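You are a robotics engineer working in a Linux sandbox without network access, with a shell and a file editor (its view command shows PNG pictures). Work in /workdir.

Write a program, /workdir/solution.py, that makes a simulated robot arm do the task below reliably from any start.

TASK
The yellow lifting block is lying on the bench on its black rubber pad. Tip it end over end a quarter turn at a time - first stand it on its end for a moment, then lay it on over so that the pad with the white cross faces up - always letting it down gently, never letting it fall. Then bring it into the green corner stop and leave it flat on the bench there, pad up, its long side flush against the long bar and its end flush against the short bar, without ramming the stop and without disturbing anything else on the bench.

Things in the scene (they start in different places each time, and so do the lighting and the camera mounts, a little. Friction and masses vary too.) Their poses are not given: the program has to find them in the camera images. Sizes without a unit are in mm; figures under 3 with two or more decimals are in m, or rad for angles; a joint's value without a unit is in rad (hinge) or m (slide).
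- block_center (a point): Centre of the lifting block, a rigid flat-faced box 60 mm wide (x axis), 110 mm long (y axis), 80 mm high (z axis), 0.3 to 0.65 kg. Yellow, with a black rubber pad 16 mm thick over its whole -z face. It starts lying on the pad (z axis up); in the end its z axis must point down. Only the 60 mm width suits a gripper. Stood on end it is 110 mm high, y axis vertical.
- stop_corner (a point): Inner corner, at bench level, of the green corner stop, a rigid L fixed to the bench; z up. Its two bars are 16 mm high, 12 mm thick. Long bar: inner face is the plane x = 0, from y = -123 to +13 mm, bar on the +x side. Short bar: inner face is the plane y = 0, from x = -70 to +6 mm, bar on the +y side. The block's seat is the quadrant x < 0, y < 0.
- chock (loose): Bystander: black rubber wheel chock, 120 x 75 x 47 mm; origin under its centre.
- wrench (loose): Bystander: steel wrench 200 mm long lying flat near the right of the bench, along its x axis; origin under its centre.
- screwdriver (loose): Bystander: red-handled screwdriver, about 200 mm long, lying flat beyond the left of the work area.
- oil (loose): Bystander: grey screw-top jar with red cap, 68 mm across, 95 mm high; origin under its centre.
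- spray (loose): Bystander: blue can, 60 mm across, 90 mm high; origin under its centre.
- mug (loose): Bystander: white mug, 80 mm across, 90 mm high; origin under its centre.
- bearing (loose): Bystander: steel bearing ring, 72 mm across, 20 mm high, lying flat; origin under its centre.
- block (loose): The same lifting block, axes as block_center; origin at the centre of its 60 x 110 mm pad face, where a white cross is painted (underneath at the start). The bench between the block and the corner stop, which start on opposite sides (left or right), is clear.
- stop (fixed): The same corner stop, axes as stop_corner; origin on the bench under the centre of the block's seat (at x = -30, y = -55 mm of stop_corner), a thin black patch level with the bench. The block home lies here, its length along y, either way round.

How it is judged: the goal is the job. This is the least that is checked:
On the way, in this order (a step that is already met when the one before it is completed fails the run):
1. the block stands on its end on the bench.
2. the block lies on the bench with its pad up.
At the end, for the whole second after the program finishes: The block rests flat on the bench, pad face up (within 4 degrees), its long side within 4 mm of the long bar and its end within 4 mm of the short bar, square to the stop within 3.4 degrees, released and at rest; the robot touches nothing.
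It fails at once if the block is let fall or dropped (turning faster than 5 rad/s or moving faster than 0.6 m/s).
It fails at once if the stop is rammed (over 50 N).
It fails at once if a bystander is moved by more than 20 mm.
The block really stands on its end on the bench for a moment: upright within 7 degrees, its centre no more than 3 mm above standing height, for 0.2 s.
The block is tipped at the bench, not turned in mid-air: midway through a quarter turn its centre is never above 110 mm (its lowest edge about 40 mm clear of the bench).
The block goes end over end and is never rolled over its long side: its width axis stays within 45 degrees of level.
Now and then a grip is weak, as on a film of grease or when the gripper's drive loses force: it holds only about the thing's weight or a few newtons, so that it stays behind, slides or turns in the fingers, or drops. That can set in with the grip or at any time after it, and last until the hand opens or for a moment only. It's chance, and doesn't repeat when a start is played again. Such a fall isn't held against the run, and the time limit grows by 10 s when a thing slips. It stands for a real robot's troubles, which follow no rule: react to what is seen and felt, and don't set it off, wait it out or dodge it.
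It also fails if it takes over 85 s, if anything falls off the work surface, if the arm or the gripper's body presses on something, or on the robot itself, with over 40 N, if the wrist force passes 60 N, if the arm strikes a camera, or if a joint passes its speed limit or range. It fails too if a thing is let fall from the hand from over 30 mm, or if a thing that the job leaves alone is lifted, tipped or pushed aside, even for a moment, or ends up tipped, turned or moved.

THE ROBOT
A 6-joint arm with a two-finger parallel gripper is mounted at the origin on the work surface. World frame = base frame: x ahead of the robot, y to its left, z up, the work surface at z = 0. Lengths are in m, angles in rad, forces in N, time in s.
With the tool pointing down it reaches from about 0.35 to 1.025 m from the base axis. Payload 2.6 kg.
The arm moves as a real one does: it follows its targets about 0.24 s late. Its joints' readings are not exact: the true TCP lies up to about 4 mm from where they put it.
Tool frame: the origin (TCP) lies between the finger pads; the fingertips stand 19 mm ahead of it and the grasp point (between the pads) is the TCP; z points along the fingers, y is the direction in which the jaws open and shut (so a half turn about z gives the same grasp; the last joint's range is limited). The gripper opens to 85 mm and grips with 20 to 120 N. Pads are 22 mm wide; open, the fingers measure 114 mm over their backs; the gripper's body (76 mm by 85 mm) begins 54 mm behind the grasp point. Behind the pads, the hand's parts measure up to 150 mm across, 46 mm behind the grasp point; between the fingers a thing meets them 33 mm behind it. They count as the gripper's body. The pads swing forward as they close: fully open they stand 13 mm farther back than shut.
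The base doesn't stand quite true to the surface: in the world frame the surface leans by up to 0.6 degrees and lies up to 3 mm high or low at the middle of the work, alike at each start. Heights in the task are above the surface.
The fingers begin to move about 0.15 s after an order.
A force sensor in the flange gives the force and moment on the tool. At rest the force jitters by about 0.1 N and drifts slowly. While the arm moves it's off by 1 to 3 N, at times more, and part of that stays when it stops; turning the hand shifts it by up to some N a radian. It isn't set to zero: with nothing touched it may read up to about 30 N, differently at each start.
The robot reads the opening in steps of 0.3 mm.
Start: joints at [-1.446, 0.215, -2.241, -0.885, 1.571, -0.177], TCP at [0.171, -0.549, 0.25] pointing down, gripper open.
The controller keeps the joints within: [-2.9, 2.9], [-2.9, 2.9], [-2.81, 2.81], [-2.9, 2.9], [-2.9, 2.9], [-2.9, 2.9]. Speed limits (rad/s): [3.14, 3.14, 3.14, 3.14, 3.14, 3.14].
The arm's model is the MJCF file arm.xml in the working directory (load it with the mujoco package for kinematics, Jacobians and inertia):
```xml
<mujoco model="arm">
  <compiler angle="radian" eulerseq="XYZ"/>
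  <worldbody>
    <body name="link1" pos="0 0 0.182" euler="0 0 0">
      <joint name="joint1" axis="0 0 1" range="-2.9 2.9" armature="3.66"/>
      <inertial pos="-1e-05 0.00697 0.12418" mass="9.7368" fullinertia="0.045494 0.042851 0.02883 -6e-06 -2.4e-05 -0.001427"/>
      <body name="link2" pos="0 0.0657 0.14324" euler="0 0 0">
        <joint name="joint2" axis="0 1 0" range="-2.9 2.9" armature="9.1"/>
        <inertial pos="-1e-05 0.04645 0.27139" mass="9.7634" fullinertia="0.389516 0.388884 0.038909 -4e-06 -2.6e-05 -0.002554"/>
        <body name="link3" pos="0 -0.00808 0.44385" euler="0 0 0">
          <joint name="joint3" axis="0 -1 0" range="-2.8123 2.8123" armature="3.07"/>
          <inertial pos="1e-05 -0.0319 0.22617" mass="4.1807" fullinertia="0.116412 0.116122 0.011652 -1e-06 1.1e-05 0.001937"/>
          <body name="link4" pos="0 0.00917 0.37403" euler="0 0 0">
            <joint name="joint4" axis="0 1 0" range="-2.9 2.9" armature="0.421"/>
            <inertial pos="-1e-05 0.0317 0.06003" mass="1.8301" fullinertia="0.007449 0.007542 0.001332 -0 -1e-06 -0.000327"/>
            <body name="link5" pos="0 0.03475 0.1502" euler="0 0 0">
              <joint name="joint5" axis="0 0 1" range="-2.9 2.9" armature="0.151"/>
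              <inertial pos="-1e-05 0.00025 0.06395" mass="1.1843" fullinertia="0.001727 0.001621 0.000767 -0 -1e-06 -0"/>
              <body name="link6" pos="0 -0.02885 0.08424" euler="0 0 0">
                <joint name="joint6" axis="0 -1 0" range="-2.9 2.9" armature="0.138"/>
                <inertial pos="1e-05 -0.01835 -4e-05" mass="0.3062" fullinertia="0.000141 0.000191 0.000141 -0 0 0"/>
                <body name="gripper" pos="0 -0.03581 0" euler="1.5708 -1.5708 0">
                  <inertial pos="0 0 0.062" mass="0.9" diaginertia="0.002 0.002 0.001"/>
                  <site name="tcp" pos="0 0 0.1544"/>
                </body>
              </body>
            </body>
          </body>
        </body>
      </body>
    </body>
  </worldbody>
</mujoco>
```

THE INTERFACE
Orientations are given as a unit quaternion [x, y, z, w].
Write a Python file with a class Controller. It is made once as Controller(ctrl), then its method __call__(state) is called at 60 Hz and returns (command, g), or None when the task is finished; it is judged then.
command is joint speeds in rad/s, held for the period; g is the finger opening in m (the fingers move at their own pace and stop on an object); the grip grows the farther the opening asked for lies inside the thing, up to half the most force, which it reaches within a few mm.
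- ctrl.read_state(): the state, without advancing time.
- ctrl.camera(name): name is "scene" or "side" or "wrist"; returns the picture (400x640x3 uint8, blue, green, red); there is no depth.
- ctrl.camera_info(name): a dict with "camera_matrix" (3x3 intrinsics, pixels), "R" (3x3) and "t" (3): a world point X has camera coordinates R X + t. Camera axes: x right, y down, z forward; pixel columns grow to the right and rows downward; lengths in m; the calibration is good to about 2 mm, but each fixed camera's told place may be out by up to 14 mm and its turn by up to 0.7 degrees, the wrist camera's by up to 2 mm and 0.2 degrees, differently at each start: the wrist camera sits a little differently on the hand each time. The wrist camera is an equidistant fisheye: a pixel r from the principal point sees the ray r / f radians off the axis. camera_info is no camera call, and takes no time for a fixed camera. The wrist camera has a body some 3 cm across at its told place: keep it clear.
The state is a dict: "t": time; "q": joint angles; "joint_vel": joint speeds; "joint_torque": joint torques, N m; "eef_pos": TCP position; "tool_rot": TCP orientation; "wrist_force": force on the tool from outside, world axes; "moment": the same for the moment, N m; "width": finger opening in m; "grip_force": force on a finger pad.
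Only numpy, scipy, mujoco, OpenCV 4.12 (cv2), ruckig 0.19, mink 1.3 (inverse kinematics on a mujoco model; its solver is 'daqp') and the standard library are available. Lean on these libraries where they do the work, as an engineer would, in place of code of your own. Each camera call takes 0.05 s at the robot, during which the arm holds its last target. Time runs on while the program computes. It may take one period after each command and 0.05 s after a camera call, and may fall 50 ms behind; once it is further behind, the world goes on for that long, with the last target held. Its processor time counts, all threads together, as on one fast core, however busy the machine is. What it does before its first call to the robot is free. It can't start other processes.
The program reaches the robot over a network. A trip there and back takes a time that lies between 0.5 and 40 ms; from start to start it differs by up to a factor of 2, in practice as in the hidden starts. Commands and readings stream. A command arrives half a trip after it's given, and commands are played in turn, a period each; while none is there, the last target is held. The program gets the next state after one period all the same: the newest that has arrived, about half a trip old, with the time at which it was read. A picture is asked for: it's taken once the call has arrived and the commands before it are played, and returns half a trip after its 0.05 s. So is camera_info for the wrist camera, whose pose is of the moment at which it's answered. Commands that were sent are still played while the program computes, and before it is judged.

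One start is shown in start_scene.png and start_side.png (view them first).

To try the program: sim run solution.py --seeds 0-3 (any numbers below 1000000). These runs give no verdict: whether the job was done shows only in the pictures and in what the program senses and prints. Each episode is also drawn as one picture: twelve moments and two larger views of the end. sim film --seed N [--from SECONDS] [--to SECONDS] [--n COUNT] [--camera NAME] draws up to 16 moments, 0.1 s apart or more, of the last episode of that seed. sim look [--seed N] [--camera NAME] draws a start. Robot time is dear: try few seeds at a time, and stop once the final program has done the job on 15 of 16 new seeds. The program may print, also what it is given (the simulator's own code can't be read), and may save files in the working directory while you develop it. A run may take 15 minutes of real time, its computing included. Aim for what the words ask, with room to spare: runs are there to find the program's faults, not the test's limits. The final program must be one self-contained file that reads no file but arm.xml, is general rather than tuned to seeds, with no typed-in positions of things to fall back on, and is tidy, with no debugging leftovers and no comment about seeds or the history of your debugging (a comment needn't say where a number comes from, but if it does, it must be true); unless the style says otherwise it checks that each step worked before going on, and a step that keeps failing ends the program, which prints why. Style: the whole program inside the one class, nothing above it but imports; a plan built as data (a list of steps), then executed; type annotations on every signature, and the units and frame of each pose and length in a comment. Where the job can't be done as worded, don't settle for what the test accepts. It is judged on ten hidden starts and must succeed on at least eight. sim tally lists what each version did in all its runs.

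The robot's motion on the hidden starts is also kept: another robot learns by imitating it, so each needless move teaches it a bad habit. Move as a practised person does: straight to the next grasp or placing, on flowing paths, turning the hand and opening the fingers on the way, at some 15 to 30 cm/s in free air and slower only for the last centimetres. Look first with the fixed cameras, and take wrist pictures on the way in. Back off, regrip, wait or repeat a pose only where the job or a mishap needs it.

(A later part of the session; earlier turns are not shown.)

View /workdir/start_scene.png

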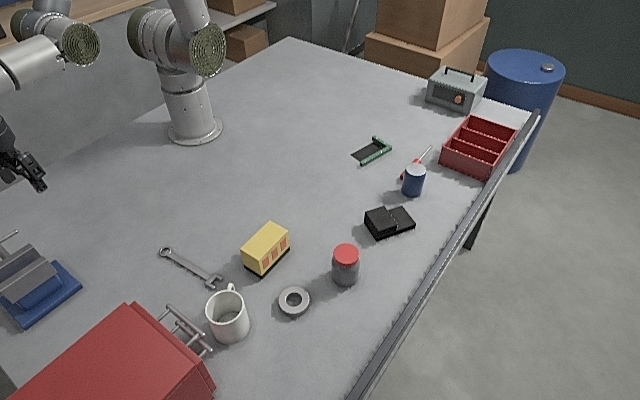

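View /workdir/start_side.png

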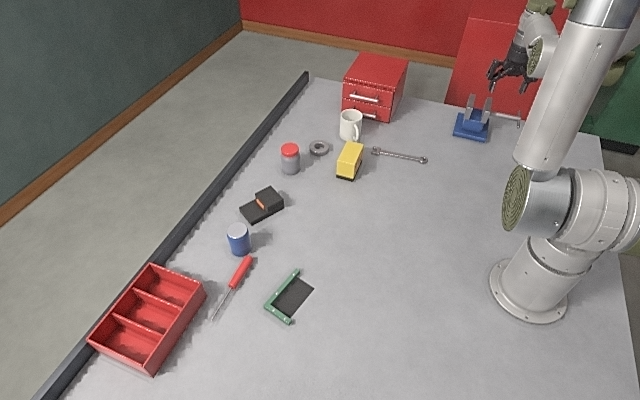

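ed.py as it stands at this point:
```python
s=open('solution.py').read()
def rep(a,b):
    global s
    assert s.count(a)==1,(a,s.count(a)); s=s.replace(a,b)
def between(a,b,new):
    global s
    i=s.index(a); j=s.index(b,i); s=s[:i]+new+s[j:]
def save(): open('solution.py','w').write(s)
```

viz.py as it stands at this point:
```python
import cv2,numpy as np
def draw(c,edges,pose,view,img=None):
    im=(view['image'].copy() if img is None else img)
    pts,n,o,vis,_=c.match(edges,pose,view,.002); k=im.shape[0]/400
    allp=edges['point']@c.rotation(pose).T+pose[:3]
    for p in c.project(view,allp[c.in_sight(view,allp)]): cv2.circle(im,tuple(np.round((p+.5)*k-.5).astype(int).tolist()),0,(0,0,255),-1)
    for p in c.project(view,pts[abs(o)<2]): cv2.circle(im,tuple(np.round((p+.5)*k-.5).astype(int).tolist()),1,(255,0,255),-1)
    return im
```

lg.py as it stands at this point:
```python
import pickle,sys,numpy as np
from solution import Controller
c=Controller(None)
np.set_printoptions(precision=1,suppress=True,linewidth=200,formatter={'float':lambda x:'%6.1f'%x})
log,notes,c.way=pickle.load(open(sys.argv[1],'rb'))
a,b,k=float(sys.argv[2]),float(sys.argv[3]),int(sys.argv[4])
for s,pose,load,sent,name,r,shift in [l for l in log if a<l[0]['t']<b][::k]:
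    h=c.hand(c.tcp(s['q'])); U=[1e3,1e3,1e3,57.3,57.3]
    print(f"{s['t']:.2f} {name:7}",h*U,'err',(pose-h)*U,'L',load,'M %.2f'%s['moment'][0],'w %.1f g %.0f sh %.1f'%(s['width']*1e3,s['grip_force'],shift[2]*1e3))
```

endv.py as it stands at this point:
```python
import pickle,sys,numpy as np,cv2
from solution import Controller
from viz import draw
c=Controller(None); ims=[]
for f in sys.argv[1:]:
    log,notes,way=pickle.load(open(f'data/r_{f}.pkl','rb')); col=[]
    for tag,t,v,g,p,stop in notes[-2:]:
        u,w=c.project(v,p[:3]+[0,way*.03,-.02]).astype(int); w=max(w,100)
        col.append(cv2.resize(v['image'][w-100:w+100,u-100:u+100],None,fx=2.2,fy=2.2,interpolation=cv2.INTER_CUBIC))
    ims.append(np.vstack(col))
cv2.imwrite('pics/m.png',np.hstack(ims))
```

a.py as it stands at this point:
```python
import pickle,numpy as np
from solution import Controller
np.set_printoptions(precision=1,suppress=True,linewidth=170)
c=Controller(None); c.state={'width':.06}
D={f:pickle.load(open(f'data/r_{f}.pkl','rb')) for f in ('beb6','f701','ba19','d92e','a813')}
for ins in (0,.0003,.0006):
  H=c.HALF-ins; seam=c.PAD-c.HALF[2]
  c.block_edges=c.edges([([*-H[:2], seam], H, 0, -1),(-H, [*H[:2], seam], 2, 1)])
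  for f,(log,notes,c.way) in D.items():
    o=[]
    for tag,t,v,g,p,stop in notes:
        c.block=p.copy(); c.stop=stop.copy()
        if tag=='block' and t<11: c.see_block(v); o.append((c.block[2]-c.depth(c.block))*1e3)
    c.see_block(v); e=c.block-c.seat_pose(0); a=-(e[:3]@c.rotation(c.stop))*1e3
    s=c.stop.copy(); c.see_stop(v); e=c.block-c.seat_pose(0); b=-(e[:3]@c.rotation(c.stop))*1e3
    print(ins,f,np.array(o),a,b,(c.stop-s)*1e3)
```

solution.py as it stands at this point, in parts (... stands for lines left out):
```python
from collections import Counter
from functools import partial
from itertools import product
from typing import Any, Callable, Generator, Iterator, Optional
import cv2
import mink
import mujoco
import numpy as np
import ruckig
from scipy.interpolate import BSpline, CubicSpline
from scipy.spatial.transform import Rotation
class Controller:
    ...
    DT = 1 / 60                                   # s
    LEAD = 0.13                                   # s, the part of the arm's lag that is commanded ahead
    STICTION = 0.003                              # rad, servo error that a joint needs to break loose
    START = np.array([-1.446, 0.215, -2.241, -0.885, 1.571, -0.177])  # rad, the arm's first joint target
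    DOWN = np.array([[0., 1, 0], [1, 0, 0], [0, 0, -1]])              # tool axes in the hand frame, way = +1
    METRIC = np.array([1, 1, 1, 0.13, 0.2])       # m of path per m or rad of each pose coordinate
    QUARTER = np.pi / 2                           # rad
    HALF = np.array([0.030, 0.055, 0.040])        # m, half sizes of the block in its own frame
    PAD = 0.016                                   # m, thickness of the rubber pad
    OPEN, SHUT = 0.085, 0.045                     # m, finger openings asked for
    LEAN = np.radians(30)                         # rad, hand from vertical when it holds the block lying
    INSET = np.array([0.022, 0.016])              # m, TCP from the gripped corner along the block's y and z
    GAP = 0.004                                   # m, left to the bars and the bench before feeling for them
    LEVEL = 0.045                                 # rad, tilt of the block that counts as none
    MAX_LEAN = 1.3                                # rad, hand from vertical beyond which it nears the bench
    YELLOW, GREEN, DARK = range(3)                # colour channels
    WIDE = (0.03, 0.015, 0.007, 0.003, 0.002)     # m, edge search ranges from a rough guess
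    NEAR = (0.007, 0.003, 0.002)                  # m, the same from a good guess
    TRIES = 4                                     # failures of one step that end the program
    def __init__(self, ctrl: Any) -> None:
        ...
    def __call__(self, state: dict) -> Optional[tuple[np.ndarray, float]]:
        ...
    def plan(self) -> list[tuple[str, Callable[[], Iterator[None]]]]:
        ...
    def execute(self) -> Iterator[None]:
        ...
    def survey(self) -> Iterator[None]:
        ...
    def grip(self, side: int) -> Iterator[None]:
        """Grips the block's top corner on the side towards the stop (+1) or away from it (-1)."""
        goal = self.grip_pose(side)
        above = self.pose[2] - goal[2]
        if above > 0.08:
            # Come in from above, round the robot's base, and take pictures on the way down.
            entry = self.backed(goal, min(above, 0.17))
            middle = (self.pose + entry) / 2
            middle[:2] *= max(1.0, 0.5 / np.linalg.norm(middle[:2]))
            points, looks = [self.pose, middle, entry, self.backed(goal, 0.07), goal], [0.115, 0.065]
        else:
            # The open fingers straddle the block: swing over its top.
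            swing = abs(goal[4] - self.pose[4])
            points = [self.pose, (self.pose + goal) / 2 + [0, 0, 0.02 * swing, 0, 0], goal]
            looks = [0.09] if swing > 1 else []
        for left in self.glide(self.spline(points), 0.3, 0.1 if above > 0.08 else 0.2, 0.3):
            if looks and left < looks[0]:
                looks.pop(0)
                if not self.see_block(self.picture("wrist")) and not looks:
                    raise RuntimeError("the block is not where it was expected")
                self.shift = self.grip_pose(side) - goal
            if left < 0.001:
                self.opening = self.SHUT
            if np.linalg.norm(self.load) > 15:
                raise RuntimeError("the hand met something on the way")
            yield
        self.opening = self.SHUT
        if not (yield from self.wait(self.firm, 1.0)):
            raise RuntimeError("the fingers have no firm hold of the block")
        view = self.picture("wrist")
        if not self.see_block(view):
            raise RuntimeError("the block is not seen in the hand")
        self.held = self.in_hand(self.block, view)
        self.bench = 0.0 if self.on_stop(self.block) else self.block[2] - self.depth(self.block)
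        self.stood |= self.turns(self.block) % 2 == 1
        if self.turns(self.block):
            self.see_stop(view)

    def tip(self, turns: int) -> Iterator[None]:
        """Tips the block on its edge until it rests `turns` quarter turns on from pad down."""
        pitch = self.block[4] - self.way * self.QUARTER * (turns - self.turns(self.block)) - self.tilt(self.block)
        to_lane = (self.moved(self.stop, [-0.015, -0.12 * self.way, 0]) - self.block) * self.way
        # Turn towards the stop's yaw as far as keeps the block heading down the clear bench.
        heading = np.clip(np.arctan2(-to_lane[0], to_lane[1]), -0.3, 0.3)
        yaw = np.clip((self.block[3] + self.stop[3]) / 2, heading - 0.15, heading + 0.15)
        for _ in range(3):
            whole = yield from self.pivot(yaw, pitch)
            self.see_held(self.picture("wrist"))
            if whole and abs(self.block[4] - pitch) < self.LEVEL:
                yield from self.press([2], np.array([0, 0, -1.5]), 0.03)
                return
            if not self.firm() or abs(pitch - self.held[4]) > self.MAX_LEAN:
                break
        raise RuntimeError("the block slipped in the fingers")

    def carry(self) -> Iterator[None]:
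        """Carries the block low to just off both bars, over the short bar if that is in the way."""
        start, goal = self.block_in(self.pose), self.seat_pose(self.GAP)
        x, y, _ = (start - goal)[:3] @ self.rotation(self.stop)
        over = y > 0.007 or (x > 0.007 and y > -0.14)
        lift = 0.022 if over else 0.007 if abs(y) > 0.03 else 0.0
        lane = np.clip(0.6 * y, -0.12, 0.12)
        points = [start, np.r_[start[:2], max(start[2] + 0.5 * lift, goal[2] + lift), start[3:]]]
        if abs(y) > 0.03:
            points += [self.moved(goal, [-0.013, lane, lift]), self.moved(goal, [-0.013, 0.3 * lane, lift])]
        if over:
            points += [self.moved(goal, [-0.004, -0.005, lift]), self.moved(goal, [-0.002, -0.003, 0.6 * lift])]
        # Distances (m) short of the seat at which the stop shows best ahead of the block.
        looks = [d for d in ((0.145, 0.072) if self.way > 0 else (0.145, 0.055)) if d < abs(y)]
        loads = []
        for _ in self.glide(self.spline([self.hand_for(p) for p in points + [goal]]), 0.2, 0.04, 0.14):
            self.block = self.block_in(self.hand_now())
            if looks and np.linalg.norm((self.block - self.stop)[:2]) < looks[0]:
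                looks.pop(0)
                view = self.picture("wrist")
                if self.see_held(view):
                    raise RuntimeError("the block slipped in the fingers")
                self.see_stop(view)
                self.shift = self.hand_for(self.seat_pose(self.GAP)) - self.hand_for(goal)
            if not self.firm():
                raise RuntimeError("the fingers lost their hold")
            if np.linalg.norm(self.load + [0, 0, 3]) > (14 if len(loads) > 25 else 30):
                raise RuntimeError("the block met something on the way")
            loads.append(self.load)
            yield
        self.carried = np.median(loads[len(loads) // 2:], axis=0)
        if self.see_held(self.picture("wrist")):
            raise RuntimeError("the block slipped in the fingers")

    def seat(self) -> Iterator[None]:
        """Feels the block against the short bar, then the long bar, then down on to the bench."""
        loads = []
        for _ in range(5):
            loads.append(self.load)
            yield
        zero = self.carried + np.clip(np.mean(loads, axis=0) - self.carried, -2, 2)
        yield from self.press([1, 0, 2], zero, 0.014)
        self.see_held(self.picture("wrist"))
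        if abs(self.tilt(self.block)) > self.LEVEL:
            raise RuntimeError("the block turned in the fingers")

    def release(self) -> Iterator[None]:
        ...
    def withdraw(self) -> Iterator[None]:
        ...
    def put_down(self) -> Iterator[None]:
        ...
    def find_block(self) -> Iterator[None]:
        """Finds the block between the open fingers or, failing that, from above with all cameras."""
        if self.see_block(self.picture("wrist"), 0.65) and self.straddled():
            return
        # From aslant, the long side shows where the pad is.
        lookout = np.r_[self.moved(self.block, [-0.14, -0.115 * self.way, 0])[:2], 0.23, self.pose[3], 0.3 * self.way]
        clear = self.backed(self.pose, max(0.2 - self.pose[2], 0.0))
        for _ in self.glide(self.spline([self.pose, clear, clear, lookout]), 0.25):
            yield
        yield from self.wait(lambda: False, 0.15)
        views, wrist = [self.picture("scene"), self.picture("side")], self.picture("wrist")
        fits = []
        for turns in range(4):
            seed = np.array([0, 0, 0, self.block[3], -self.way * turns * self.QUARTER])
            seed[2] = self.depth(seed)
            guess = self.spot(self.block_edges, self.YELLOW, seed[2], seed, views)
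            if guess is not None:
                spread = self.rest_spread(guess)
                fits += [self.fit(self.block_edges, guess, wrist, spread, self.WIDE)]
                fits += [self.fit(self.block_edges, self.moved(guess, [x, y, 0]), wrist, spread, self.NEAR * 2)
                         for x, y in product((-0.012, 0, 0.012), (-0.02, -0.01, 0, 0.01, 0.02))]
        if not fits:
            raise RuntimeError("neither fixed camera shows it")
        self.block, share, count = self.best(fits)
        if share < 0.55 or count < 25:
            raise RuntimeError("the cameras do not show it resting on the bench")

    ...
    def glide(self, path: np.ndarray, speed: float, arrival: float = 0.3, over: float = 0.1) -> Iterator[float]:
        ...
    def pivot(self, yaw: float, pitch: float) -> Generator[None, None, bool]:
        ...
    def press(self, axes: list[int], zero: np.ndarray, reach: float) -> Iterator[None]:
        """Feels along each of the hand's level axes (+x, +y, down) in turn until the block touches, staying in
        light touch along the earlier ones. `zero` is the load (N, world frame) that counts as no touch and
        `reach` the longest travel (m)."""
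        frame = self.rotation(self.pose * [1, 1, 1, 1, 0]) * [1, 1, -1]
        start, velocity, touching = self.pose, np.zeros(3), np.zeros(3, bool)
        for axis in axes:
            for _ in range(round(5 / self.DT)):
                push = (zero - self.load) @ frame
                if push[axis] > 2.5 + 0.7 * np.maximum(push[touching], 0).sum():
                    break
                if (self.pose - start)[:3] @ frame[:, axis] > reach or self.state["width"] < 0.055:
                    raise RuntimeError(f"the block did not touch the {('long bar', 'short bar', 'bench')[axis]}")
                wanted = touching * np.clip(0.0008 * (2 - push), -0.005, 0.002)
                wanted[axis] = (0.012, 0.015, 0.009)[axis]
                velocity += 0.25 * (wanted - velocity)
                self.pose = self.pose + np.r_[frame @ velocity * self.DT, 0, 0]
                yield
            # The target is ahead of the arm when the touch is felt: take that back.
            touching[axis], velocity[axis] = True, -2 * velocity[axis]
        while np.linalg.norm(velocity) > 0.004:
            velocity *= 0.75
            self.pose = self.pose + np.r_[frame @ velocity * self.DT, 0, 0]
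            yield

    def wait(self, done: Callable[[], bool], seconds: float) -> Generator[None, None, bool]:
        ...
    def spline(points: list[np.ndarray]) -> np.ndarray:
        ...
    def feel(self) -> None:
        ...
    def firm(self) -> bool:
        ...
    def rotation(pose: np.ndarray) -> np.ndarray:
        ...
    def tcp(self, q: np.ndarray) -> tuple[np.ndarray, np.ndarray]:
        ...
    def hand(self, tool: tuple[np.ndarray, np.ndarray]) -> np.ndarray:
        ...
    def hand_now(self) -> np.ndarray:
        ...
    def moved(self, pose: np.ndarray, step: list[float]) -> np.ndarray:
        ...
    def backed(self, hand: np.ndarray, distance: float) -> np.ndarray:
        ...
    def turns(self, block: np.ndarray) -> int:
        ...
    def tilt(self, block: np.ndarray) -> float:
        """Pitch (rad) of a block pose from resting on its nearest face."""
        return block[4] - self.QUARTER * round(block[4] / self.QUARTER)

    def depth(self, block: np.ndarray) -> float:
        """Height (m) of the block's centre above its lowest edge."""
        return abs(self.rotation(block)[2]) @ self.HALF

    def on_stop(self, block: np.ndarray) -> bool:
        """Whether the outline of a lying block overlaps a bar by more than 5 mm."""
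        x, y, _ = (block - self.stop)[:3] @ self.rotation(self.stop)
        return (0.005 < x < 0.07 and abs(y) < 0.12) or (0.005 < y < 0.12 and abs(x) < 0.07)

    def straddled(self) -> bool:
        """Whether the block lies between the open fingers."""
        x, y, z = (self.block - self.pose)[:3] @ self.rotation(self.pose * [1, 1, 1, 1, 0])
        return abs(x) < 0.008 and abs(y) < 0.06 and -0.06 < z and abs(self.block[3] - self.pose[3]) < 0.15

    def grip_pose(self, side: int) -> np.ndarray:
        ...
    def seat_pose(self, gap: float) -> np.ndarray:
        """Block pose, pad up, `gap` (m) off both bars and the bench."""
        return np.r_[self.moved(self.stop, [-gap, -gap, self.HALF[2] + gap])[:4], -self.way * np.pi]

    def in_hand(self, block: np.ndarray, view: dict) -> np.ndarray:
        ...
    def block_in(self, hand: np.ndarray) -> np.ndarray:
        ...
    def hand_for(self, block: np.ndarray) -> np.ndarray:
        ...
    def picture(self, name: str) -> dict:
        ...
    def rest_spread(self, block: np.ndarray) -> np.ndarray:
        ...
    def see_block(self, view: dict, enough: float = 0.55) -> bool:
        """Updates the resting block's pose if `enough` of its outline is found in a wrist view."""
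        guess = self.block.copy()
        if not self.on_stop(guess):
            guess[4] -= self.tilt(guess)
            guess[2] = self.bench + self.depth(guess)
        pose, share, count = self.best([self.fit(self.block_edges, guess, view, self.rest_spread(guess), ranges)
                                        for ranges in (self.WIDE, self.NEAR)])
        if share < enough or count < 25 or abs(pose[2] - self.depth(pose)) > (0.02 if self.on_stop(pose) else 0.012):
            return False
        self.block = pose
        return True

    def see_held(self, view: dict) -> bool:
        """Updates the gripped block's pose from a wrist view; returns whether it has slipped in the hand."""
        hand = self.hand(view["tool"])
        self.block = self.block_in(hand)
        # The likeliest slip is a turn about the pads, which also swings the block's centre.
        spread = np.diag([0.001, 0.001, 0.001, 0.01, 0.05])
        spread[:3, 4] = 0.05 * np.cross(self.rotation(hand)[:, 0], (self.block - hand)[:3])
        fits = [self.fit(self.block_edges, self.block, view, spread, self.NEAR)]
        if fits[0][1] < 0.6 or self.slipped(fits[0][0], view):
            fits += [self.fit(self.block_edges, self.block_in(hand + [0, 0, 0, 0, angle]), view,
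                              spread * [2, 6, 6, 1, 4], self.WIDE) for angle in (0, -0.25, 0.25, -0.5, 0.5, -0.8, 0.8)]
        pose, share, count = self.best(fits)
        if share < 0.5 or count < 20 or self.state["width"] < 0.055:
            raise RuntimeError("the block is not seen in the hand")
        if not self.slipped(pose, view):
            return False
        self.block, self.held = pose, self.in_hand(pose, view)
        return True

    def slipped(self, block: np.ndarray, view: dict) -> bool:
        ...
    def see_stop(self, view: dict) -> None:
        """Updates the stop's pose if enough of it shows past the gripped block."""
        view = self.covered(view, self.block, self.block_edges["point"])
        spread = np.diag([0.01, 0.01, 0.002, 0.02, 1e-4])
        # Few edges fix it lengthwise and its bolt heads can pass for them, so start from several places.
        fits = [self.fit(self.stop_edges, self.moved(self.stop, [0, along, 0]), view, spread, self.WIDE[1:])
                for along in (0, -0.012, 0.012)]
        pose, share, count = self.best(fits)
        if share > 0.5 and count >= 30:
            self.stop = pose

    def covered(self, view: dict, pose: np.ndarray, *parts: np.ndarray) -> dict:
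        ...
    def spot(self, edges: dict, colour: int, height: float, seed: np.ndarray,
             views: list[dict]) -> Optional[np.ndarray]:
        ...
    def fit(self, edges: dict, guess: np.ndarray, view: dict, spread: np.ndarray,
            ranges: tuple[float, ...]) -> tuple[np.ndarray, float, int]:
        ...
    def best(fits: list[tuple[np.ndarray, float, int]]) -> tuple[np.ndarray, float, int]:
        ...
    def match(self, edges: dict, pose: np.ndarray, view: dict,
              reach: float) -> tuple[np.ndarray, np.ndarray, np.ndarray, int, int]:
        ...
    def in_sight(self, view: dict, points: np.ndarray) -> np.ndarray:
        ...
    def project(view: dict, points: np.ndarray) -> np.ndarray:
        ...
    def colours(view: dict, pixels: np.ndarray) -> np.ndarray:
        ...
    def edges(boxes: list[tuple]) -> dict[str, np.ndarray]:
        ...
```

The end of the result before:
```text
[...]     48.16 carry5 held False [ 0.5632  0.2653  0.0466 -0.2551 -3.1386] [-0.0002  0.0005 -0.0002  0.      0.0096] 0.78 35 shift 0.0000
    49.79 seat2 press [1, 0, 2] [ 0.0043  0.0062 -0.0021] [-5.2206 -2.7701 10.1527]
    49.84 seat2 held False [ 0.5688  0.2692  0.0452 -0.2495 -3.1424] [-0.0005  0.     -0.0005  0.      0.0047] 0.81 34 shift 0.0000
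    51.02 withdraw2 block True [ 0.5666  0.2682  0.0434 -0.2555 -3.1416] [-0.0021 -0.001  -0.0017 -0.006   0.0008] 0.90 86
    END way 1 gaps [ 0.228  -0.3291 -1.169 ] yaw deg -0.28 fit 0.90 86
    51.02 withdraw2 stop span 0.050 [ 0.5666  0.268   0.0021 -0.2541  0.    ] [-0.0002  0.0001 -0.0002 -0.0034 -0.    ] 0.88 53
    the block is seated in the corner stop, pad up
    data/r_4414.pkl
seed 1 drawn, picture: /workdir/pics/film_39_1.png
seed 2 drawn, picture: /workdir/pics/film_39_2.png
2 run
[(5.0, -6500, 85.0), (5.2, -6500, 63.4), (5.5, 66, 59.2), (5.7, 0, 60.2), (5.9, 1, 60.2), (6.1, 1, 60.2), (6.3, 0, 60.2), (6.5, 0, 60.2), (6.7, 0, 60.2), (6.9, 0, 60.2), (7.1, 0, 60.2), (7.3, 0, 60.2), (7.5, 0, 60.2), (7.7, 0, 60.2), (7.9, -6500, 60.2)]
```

```bash
cd /workdir; python - <<'E'
from ed import *
between("        above = self.pose[2]","            if looks and left <",'''        if self.straddled():
            # Swing the open fingers over the block's top.
            swing = abs(goal[4] - self.pose[4])
            points = [self.pose, (self.pose + goal) / 2 + [0, 0, 0.02 * swing, 0, 0], goal]
            looks, arrival = [0.09] if swing > 1 else [], 0.2
        else:
            # Come in from above, clear of the robot's base, and take pictures on the way down.
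            above = self.pose[2] - goal[2]
            entry = self.backed(goal, np.clip(above, 0.12, 0.17))
            middle = (self.pose + entry) / 2 if above > 0.07 else self.backed(self.pose, 0.14 - above)
            middle[:2] *= max(1.0, 0.5 / np.linalg.norm(middle[:2]))
            points = [self.pose, middle, entry, self.backed(goal, 0.07), goal]
            looks, arrival = [0.115, 0.065], 0.1
        for left in self.glide(self.spline(points), 0.3, arrival, 0.3):
''')
rep("0.65) and self.straddled():","0.7):")
rep("Finds the block between the open fingers or","Finds the block from where the hand is or")
rep("abs(y) < 0.06 and -0.06 < z","abs(y) < 0.075 and -0.06 < z")
rep('''np.array([0, 0, -1.5]), 0.03)
''','''np.array([0, 0, -1.5]), 0.03)
                self.block = self.block_in(self.hand_now())
                self.bench = self.block[2] - self.depth(self.block)
''')
rep('''        return np.r_[self.moved(self.stop, [-gap, -gap, self.HALF[2] + gap])[:4], -self.way * np.pi]''',
'''        height = max(self.stop[2], self.bench) + self.HALF[2] + gap
        return np.r_[self.moved(self.stop, [-gap, -gap, 0])[:2], height, self.stop[3], -self.way * np.pi]''')
rep("                if push[axis] > 2.5 + 0.7 * np.maximum(push[touching], 0).sum():","                friction = min(0.7 * np.maximum(np.delete(push, axis), 0).sum(), 4.5)\n                if push[axis] > 2.5 + friction:")
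rep('''            if not self.firm():
                raise RuntimeError("the fingers lost''','''            slack = 0 if self.firm() else slack + 1
            if slack > 6:
                raise RuntimeError("the fingers lost''')
rep("        loads = []\n        for _ in self.glide","        loads, slack = [], 0\n        for _ in self.glide")
between("            fits += [self.fit(self.block_edges, self.block_in(hand +","        pose, share, count = self.best(fits)\n        if share < 0.5 or",'''            # It may have turned about the pads, or sunk to the bench and fallen behind.
            guesses = [self.block_in(hand + [0, 0, 0, 0, angle]) for angle in (0, -0.25, 0.25, -0.5, 0.5, -0.8, 0.8)]
            flat = self.resting(self.block)
            guesses += [self.moved(flat, [0, -self.way * behind, 0]) for behind in (0, 0.015, 0.03)]
            fits += [self.fit(self.block_edges, guess, view, spread * [2, 6, 6, 1, 4], self.WIDE) for guess in guesses]
''')
between("        guess = self.block.copy()","        pose, share, count = self.best([",'''        guess = self.block if self.on_stop(self.block) else self.resting(self.block)
''')
rep('''    def on_stop(''','''    def resting(self, block: np.ndarray) -> np.ndarray:
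        """The block pose let down on to its nearest face on the bench."""
        flat = block - [0, 0, 0, 0, self.tilt(block)]
        return np.r_[flat[:2], self.bench + self.depth(flat), flat[3:]]

    def on_stop(''')
save()
E
cat > a.py <<'E'
import pickle,numpy as np,cv2,time
from solution import Controller
from viz import draw
np.set_printoptions(precision=4,suppress=True,linewidth=170)
c=Controller(None); c.state={'width':.06}
log,notes,c.way=pickle.load(open(f'data/r_4414.pkl','rb')); ims=[]
for tag,t,v,g,p,stop in notes:
    c.stop=stop; c.bench=.002
    if abs(t-18.52)<.05: H=c.in_hand(p,v)
    if abs(t-26.92)<.05: H=c.in_hand(p,v)
    if 23<t<25 or 27.9<t<28.4:
        c.held=H.copy(); t0=time.time(); r=c.see_held(v); print(t,r,c.block,time.time()-t0); ims.append(draw(c,c.block_edges,c.block,v)[:,130:510])
cv2.imwrite('pics/m.png',np.hstack(ims))
E
python a.py; python lg.py data/r_4414.pkl 22 26 8
```

View /workdir/pics/m.png

```text
23.225 True [ 0.5287  0.1144  0.0419 -0.222  -3.1288] 0.03614234924316406
23.5833 True [ 0.5292  0.1281  0.0427 -0.2229 -3.1222] 0.034108877182006836
24.5667 True [ 0.5284  0.1177  0.0409 -0.2215 -3.108 ] 0.03351092338562012
27.95 True [ 0.5356  0.2077  0.0467 -0.2489 -3.0676] 0.035429954528808594
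28.3 True [ 0.5353  0.214   0.044  -0.2549 -3.0903] 0.0345613956451416
22.01 carry1  [ 566.4  -47.9   66.9   -2.5  -30.1] err [  -1.9   17.5    3.7   -0.7    0.1] L [   0.7   -2.1   -3.9] M 0.93 w 59.2 g 66 sh 0.0
22.14 carry1  [ 563.8  -31.2   69.9   -3.4  -30.1] err [  -3.0   25.2    2.0   -1.2    0.1] L [   0.2   -1.6   -3.0] M 0.85 w 59.2 g 66 sh 0.0
22.27 carry1  [ 559.6   -6.3   71.1   -4.5  -30.0] err [  -2.7   26.5    1.6   -1.3   -0.0] L [  -0.1   -1.5   -3.7] M 0.93 w 59.2 g 66 sh 0.0
22.41 carry1  [ 556.1   20.3   72.3   -5.8  -30.0] err [  -2.7   26.2    0.9   -1.3   -0.0] L [   0.4   -1.4   -3.2] M 0.92 w 59.2 g 66 sh 0.0
22.54 carry1  [ 552.2   46.4   72.9   -7.1  -30.1] err [  -2.2   26.4    0.6   -1.3    0.1] L [  -0.1   -1.3   -2.0] M 0.38 w 60.2 g 65 sh 0.0
22.68 carry1  [ 549.7   71.5   74.2   -8.4  -30.3] err [  -2.6   27.7   -0.6   -1.3    0.3] L [   0.8   -4.2    0.2] M -0.22 w 60.2 g 65 sh 0.0
22.81 carry1  [ 546.5   97.6   74.2   -9.6  -30.3] err [  -2.0   28.0   -0.6   -1.2    0.3] L [  -0.1   -3.9    0.7] M -0.10 w 60.2 g 65 sh 0.0
22.94 carry1  [ 543.8  124.1   74.1  -10.8  -30.4] err [  -1.2   27.9   -0.4   -1.2    0.4] L [   1.1   -4.4   -0.5] M -0.34 w 60.2 g 65 sh 0.0
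23.07 carry1  [ 542.0  149.9   74.2  -11.9  -30.4] err [  -0.5   28.4   -0.5   -1.1    0.4] L [   0.0   -4.3    1.3] M -0.33 w 60.2 g 65 sh 0.0
23.26 put_down2 [ 540.3  185.3   73.4  -13.2  -30.4] err [  -0.1   -5.8   -0.0    0.2    0.0] L [   0.0   -3.3   -0.1] M -0.05 w 60.2 g 4 sh 0.0
23.39 put_down2 [ 540.3  193.5   74.0  -13.3  -30.1] err [  -0.1  -14.0   -0.6    0.3   -0.3] L [  -0.3    4.7   -0.0] M 0.95 w 59.2 g 33 sh 0.0
23.52 put_down2 [ 540.4  185.5   74.0  -13.0  -30.3] err [  -0.2   -6.0   -0.6    0.0   -0.1] L [   0.3    4.9    4.0] M 0.90 w 58.3 g 64 sh 0.1
23.72 put_down2 [ 540.4  181.4   73.8  -12.9  -30.3] err [  -0.2   -2.1    0.7   -0.1    0.1] L [  -2.5    7.6   10.9] M 0.64 w 58.3 g 65 sh 1.0
23.85 put_down2 [ 539.7  179.3   73.9  -12.9  -30.3] err [   0.1   -1.3    0.6   -0.1    1.4] L [   1.1    2.7    1.4] M 0.71 w 58.3 g 64 sh 1.6
23.98 put_down2 [ 539.7  178.6   74.2  -12.9  -28.8] err [  -0.3   -2.6   -2.5   -0.1    1.8] L [  -0.2    6.0    4.1] M 0.74 w 58.3 g 65 sh 1.9
24.12 put_down2 [ 540.3  177.1   74.2  -12.9  -26.9] err [  -1.3   -2.8   -4.6   -0.1    1.4] L [  -4.6    8.7   17.5] M -0.12 w 58.3 g 66 sh 2.9
24.25 put_down2 [ 540.6  176.6   73.7  -12.8  -25.2] err [   0.2   -0.0   -0.0   -0.0   -0.4] L [ -10.6   12.4   27.3] M -0.08 w 58.3 g 67 sh 4.5
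24.38 put_down2 [ 540.6  176.6   73.9  -12.8  -24.9] err [   0.2   -0.0   -0.2   -0.1   -0.6] L [  -6.7    9.4   20.7] M -0.07 w 58.3 g 66 sh 4.5
24.52 put_down2 [ 540.7  176.5   74.1  -12.8  -25.2] err [   0.0    0.1   -0.4   -0.0   -0.3] L [  -1.8    6.3    7.6] M 0.41 w 58.3 g 65 sh 0.1
24.70 put_down2 [ 540.8  176.4   74.3  -12.9  -25.3] err [  -0.1    0.1    0.6    0.0   -0.1] L [  -1.1    6.0    6.7] M 0.47 w 58.3 g 65 sh 0.8
24.83 put_down2 [ 540.8  175.8   75.0  -12.9  -25.3] err [  -0.3   -0.3   -1.3    0.1    0.8] L [  -1.4    5.0    5.0] M 0.52 w 58.3 g 65 sh 1.4
24.97 put_down2 [ 540.9  175.7   75.0  -12.9  -24.3] err [  -0.6   -1.4   -4.5    0.1    1.0] L [  -3.1    7.5    8.2] M 0.46 w 58.3 g 65 sh 2.2
25.10 put_down2 [ 541.8  175.0   73.8  -12.7  -23.1] err [  -1.7   -1.6   -5.2   -0.0    0.7] L [  -4.4    8.1   15.2] M 0.15 w 58.3 g 65 sh 3.2
25.23 put_down2 [ 541.8  175.0   73.4  -12.6  -22.2] err [   0.1   -0.1    0.2   -0.1   -0.5] L [ -13.3   10.2   31.9] M -0.44 w 58.3 g 67 sh 4.0
25.37 put_down2 [ 542.0  174.9   73.7  -12.6  -22.4] err [  -0.0    0.1   -0.1   -0.1   -0.3] L [  -1.4    6.5    7.5] M 0.55 w 58.3 g 65 sh 4.0
25.50 put_down2 [ 542.1  174.6   74.1  -12.7  -22.5] err [  -0.1    0.3   -0.5   -0.0   -0.2] L [  -0.8    4.5    4.4] M 0.47 w 58.3 g 65 sh 4.0
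25.63 put_down2 [ 541.9  173.9   73.9  -12.8  -22.7] err [   0.0    1.1   -0.3    0.1   -0.0] L [  -0.2    1.6    1.5] M 0.43 w 61.8 g 0 sh 4.0
25.77 put_down2 [ 541.9  173.9   73.8  -12.8  -22.8] err [   0.1    1.1   -0.2    0.1    0.1] L [  -0.1   -0.1    0.1] M 0.36 w 80.2 g 0 sh 4.0
25.95 grip4   [ 542.5  174.9   74.3  -12.7  -22.8] err [  -0.7   -0.6   -0.8    0.0   -0.1] L [   0.1   -0.2   -0.1] M 0.35 w 85.0 g 0 sh 0.0
```

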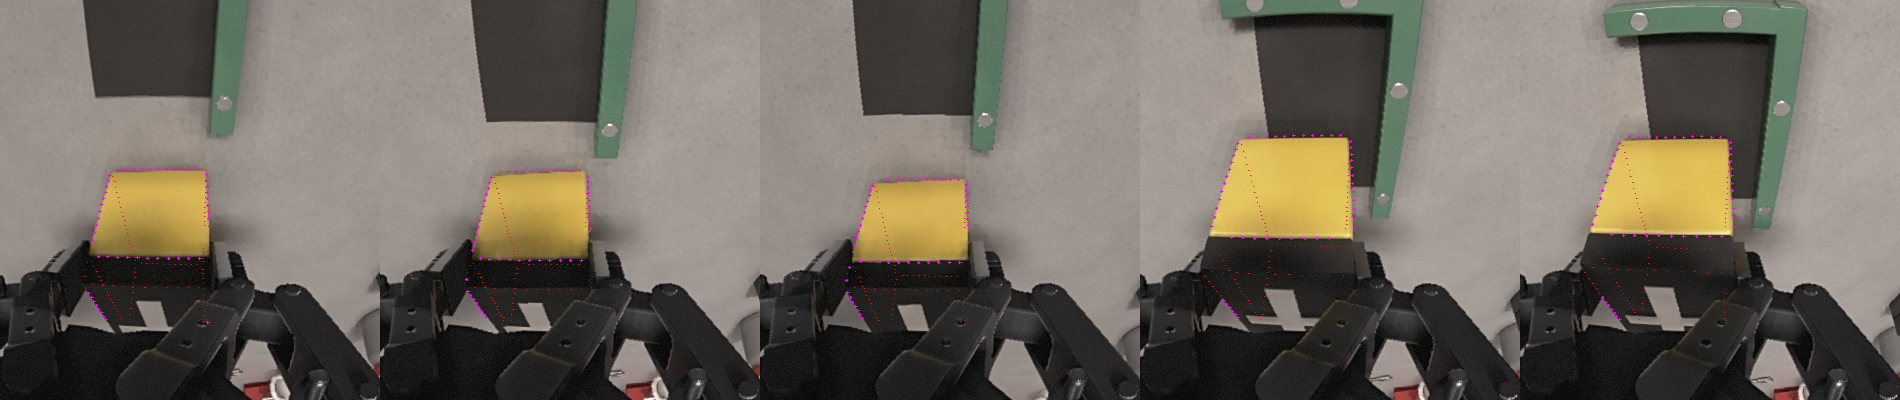

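```bash
cd /workdir; python - <<'E'
from ed import *
rep("else (0.145, 0.055)","else (0.16, 0.055)")
between("        loads, slack = [], 0","            slack = 0 if",'''        loads, slack, looked = [], 0, 0
        for _ in self.glide(self.spline([self.hand_for(p) for p in points + [goal]]), 0.2, 0.04, 0.14):
            self.block = self.block_in(self.hand_now())
            due = looks and np.linalg.norm((self.block - self.stop)[:2]) < looks[0]
            # A block that has sunk on to the bench feels lighter, and drags.
            odd = len(loads) > looked + 40 and (self.load[2] > -1.2 or np.linalg.norm(self.load - loads[-10]) > 2.5)
            if due or odd:
                view, looked = self.picture("wrist"), len(loads)
                if self.see_held(view):
                    raise RuntimeError("the block slipped in the fingers")
            if due:
                looks.pop(0)
                self.see_stop(view)
                self.shift = self.hand_for(self.seat_pose(self.GAP)) - self.hand_for(goal)
''')
save()
E
. ./mk.sh; mk 1 "[('tip1',0.3,9,0.06),('tip2',0.9,9,0.06),('carry1',0.9,9,0.06)]"; cp dev.py d1.py; mk 1 "[('carry1',1.55,2.0,0.07)]"; cp dev.py d2.py; sim run d1.py --seeds 3 >o1.txt; sim run d2.py --seeds 5 > o2.txt; cat o1.txt; tail -n +12 o2.txt; head -2 o2.txt
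```

```text
seed 3: ran (22.57 s, 0.12 s of it while the program computed)
  peaks (forces smoothed over 0.04 s; joint_speed as a share of its limit): {'wrist_N': 14.61, 'joint_speed': 0.47}
  printed:
    3.83 grip1 block True [ 0.5249  0.2481  0.0442  0.0635 -0.    ] [-0.0058  0.008   0.0042  0.0042 -0.    ] 1.00 52
    4.19 grip1 block True [0.5252 0.2488 0.0441 0.0616 0.    ] [ 0.0003  0.0006 -0.0001 -0.0019  0.    ] 1.00 64
    5.31 grip1 block True [0.5255 0.2481 0.0424 0.0608 0.    ] [ 0.0004 -0.0006 -0.0017 -0.0008  0.    ] 0.96 53
    7.91 tip1 held False [ 0.5265  0.1539  0.0601 -0.0727  1.5663] [ 0.     -0.0013 -0.0023  0.      0.0284] 0.98 53 shift -0.0001
    8.24 tip1 press [2] [ 0.      0.     -0.0009] [-3.584  -0.2661  4.3343]
    10.06 grip2 block True [ 0.5266  0.1571  0.0578 -0.0642  1.5708] [-0.0003  0.0026 -0.0019  0.009  -0.0005] 1.00 61
    11.09 grip2 block True [ 0.526   0.1586  0.057  -0.0618  1.5708] [-0.0006  0.0015 -0.0008  0.0024 -0.    ] 0.94 58
    11.09 grip2 stop span 0.050 [ 0.5287 -0.2768 -0.0007 -0.205   0.    ] [-0.0015  0.008  -0.0007 -0.0002  0.    ] 0.63 94
    13.68 tip2 held False [ 0.5195  0.0642  0.0445 -0.1096  3.1393] [-0.0004 -0.0006 -0.0012  0.      0.0004] 0.87 55 shift -0.0008
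    13.68 tip2 press [2] [0. 0. 0.] [1.0568 1.4994 1.7961]
    13.8 s: could not carry the block to the stop: the fingers lost their hold
    14.13 put_down1 held False [ 0.52    0.0636  0.0445 -0.1098  3.1433] [-0.0004 -0.0002 -0.0009  0.      0.0014] 0.85 53 shift 0.0000
    14.13 put_down1 press [2] [0. 0. 0.] [-6.4285  1.4067 12.1474]
    14.52 put_down1 block True [ 0.5199  0.0647  0.0416 -0.1096  3.1416] [-0.0001  0.0011 -0.0029  0.0002 -0.0017] 0.94 78
    14.52 put_down1 plan [ 0.5199  0.0647  0.0416 -0.1096  3.1416] (0.9397590361445783, 78)
    15.02 grip3 block True [ 0.5205  0.0647  0.0418 -0.1008  3.1416] [ 0.0006  0.      0.0002  0.0089 -0.    ] 0.92 60
    15.02 grip3 stop span 0.050 [ 0.5287 -0.2768 -0.0007 -0.205   0.    ] [0. 0. 0. 0. 0.] 0.00 0
    16.42 carry2 held False [ 0.5264 -0.1169  0.0658 -0.1809  3.1447] [ 0.0002  0.0001 -0.0003  0.     -0.0026] 0.89 58 shift 0.0000
    16.42 carry2 stop span 0.050 [ 0.5297 -0.2759 -0.0008 -0.1936  0.    ] [ 0.001   0.001  -0.0001  0.0114  0.    ] 0.83 68
    17.07 carry2 held False [ 0.5232 -0.222   0.0662 -0.1929  3.1427] [ 0.0004 -0.0007 -0.0005  0.     -0.0203] 0.91 60 shift 0.0000
    17.07 carry2 stop span 0.050 [ 0.5294 -0.2759 -0.0016 -0.1926  0.    ] [-0.0003 -0.     -0.0008  0.001   0.    ] 0.92 66
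    18.27 carry2 held False [ 0.5263 -0.2783  0.046  -0.1933  3.1418] [ 0.0004 -0.0008 -0.0005  0.     -0.0191] 0.94 58 shift 0.0000
    19.95 seat1 press [1, 0, 2] [ 0.0014  0.0033 -0.0059] [-7.429   4.2183 12.4115]
    20.00 seat1 held False [ 0.5268 -0.2757  0.0404 -0.1928  3.1433] [ 0.0004 -0.0004 -0.0004  0.     -0.0103] 0.92 56 shift 0.0000
    21.19 withdraw1 block True [ 0.5269 -0.276   0.0398 -0.1859  3.1416] [ 0.0001 -0.0003 -0.0005  0.0069 -0.0017] 0.92 101
    END way -1 gaps [2.4591 0.5904 1.9449] yaw deg 0.39 fit 0.92 101
    21.19 withdraw1 stop span 0.058 [ 0.5294 -0.2759 -0.0016 -0.1926  0.    ] [-0.001   0.0016  0.0003  0.0024 -0.    ] 0.94 15
    the block is seated in the corner stop, pad up
    data/r_d84a.pkl
seed 3 drawn, picture: /workdir/pics/film_40_3.png
1 run
    13.82 tip2 held False [0.5291 0.0584 0.0421 0.1508 3.1393] [-0.0002  0.0005 -0.0005  0.      0.0081] 0.83 50 shift -0.0019
    14.12 tip2 press [2] [ 0.      0.     -0.0006] [-3.7771  0.9291  4.8919]
    15.28 carry1 held False [ 0.5749 -0.0703  0.0669 -0.1404  3.1421] [-0.0004  0.0001 -0.0007  0.      0.0057] 0.82 49 shift 0.0000
    15.28 carry1 stop span 0.050 [ 0.5861 -0.2244 -0.0023 -0.2633  0.    ] [ 0.0002  0.0053 -0.001   0.0048 -0.    ] 0.89 73
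    15.95 carry1 held True [ 0.5837 -0.1693  0.054  -0.2655  3.2033] [-0.0013 -0.0059 -0.0124  0.      0.0621] 0.88 82 shift 0.0000
    15.9 s: could not carry the block to the stop: the block slipped in the fingers
    16.30 put_down1 held True [ 0.5829 -0.1801  0.0521 -0.2602  3.3942] [ 0.0019 -0.0011 -0.0005  0.      0.1968] 0.96 74 shift 0.0000
    16.85 put_down1 press [2] [ 0.      0.     -0.0024] [-8.4864 -5.1804  9.728 ]
    17.24 put_down1 block True [ 0.5826 -0.1801  0.0524 -0.2511  3.4224] [-0.0004  0.      0.0003  0.0091  0.0282] 0.91 86
    17.24 put_down1 plan [ 0.5826 -0.1801  0.0524 -0.2511  3.4224] (0.9148936170212766, 86)
    18.48 grip3 block True [ 0.5841 -0.1781  0.0513 -0.2699  3.4145] [ 0.0015  0.002  -0.0011 -0.0188 -0.0079] 0.93 56
    18.48 grip3 stop span 0.050 [ 0.587  -0.2233 -0.0039 -0.2596  0.    ] [ 0.0008  0.0011 -0.0017  0.0037  0.    ] 0.99 72
    20.29 carry2 held False [ 0.5832 -0.2257  0.0439 -0.2597  3.1425] [-0.0008 -0.0011 -0.0006  0.     -0.0223] 0.92 54 shift 0.0000
    22.21 seat1 press [1, 0, 2] [ 0.0027  0.0033 -0.0069] [-9.5984  2.3735 11.512 ]
    22.26 seat1 held False [ 0.5855 -0.2234  0.0375 -0.2602  3.1425] [-0.0007 -0.0006 -0.0002  0.     -0.0105] 0.97 56 shift 0.0000
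    23.44 withdraw1 block True [ 0.5839 -0.2246  0.0383 -0.2592  3.1416] [-0.0016 -0.0011  0.0008  0.001  -0.0009] 0.90 99
    END way -1 gaps [2.6082 2.0305 1.6855] yaw deg 0.02 fit 0.90 99
    23.44 withdraw1 stop span 0.050 [ 0.587  -0.2233 -0.0039 -0.2596  0.    ] [-0.0017  0.0009  0.0002  0.0034 -0.    ] 1.00 17
    the block is seated in the corner stop, pad up
    data/r_62ef.pkl
seed 5 drawn, picture: /workdir/pics/film_41_5.png
1 run
seed 5: ran (24.82 s, 0.13 s of it while the program computed)
  peaks (forces smoothed over 0.04 s; joint_speed as a share of its limit): {'wrist_N': 14.92, 'joint_speed': 0.45}
```

```bash
cd /workdir; cat > a.py <<'E'
import pickle,numpy as np
from solution import Controller
np.set_printoptions(precision=1,suppress=True,linewidth=170)
c=Controller(None); c.state={'width':.06}
D={f:pickle.load(open(f'data/r_{f}.pkl','rb')) for f in 'beb6 f701 ddc3 6ed3 8a5f a149 ba19 d92e 0ca2 8bdb d84a 62ef 4de8'.split()}
for ins in (0,.0003,.0006):
  bars = [(np.array([0.030, -0.068, 0])+ins, np.array([0.042, 0.068, 0.016])-ins, 1, 0),(np.array([-0.040, 0.055, 0])+ins, np.array([0.036, 0.067, 0.016])-ins, 1, 0)]
  c.stop_edges = c.edges(bars + [([-0.030, -0.055, 0], [0.030, 0.055, 0], 2, -1)]); O=[]
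  for f,(log,notes,c.way) in D.items():
    c.stop=notes[0][5].copy()
    for tag,t,v,g,p,stop in notes[:-1]:
        c.block=p.copy()
        if tag=='stop': c.see_stop(v)
    tag,t,v,g,p,stop=notes[-1]; c.block=p.copy(); c.bench=p[2]-.04; c.see_block(v); c.see_stop(v)
    e=c.block-c.stop; O.append([c.way,*(-(e[:3]@c.rotation(c.stop))*1e3+[0,0,40]),np.degrees(e[3])])
  print(ins); print(np.array(O).T)
E
python a.py
```

```text
0
[[ 1.   1.   1.   1.   1.   1.  -1.  -1.  -1.  -1.  -1.  -1.  -1. ]
 [ 0.9 -0.5 -0.2  0.2 -0.4 -0.   2.8  1.3  3.1  1.3  2.4  2.6  3.1]
 [ 0.5 -0.  -0.7  0.1  0.1 -0.1  0.8  0.5  2.2 -0.7  0.5  1.9  0.1]
 [-0.4  0.3 -0.3  0.1 -0.3 -0.6 -2.6 -0.6 -2.7 -0.5 -1.3 -2.1 -3.3]
 [-0.1 -0.2  0.   0.1  0.1 -0.1 -0.1  0.2 -0.   0.   0.4  0.   0.1]]
0.0003
[[ 1.   1.   1.   1.   1.   1.  -1.  -1.  -1.  -1.  -1.  -1.  -1. ]
 [ 1.2 -0.2  0.1  0.5 -0.2  0.2  2.3  0.8  2.1  0.8  1.9  0.8  1.3]
 [ 1.5  1.2  0.2  0.9  0.9  1.   0.4  0.1  1.5 -1.1  0.1  0.1 -1. ]
 [ 0.7  1.1  0.5  0.8  0.5  0.6 -1.2  0.7 -0.2  0.8  0.1  0.4  0.6]
 [-0.2 -0.2 -0.1 -0.  -0.1 -0.1 -0.2  0.3  0.  -0.   0.4 -0.1  0.2]]
0.0006
[[ 1.   1.   1.   1.   1.   1.  -1.  -1.  -1.  -1.  -1.  -1.  -1. ]
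 [ 1.5 -0.2  0.3  0.7  0.1  0.4  1.7  0.4  1.1  0.6  2.  -0.4  1.3]
 [ 2.3  1.7  1.   1.9  2.   1.8 -0.2 -0.4  0.8 -1.4 -0.1 -1.4 -1.2]
 [ 1.3  1.8  1.3  1.9  1.8  1.3  0.8  2.3  2.1  1.6  0.7  2.3  1.2]
 [-0.4 -0.2 -0.3 -0.1 -0.1 -0.2 -0.3  0.4  0.1  0.   0.4  0.1  0.3]]
```

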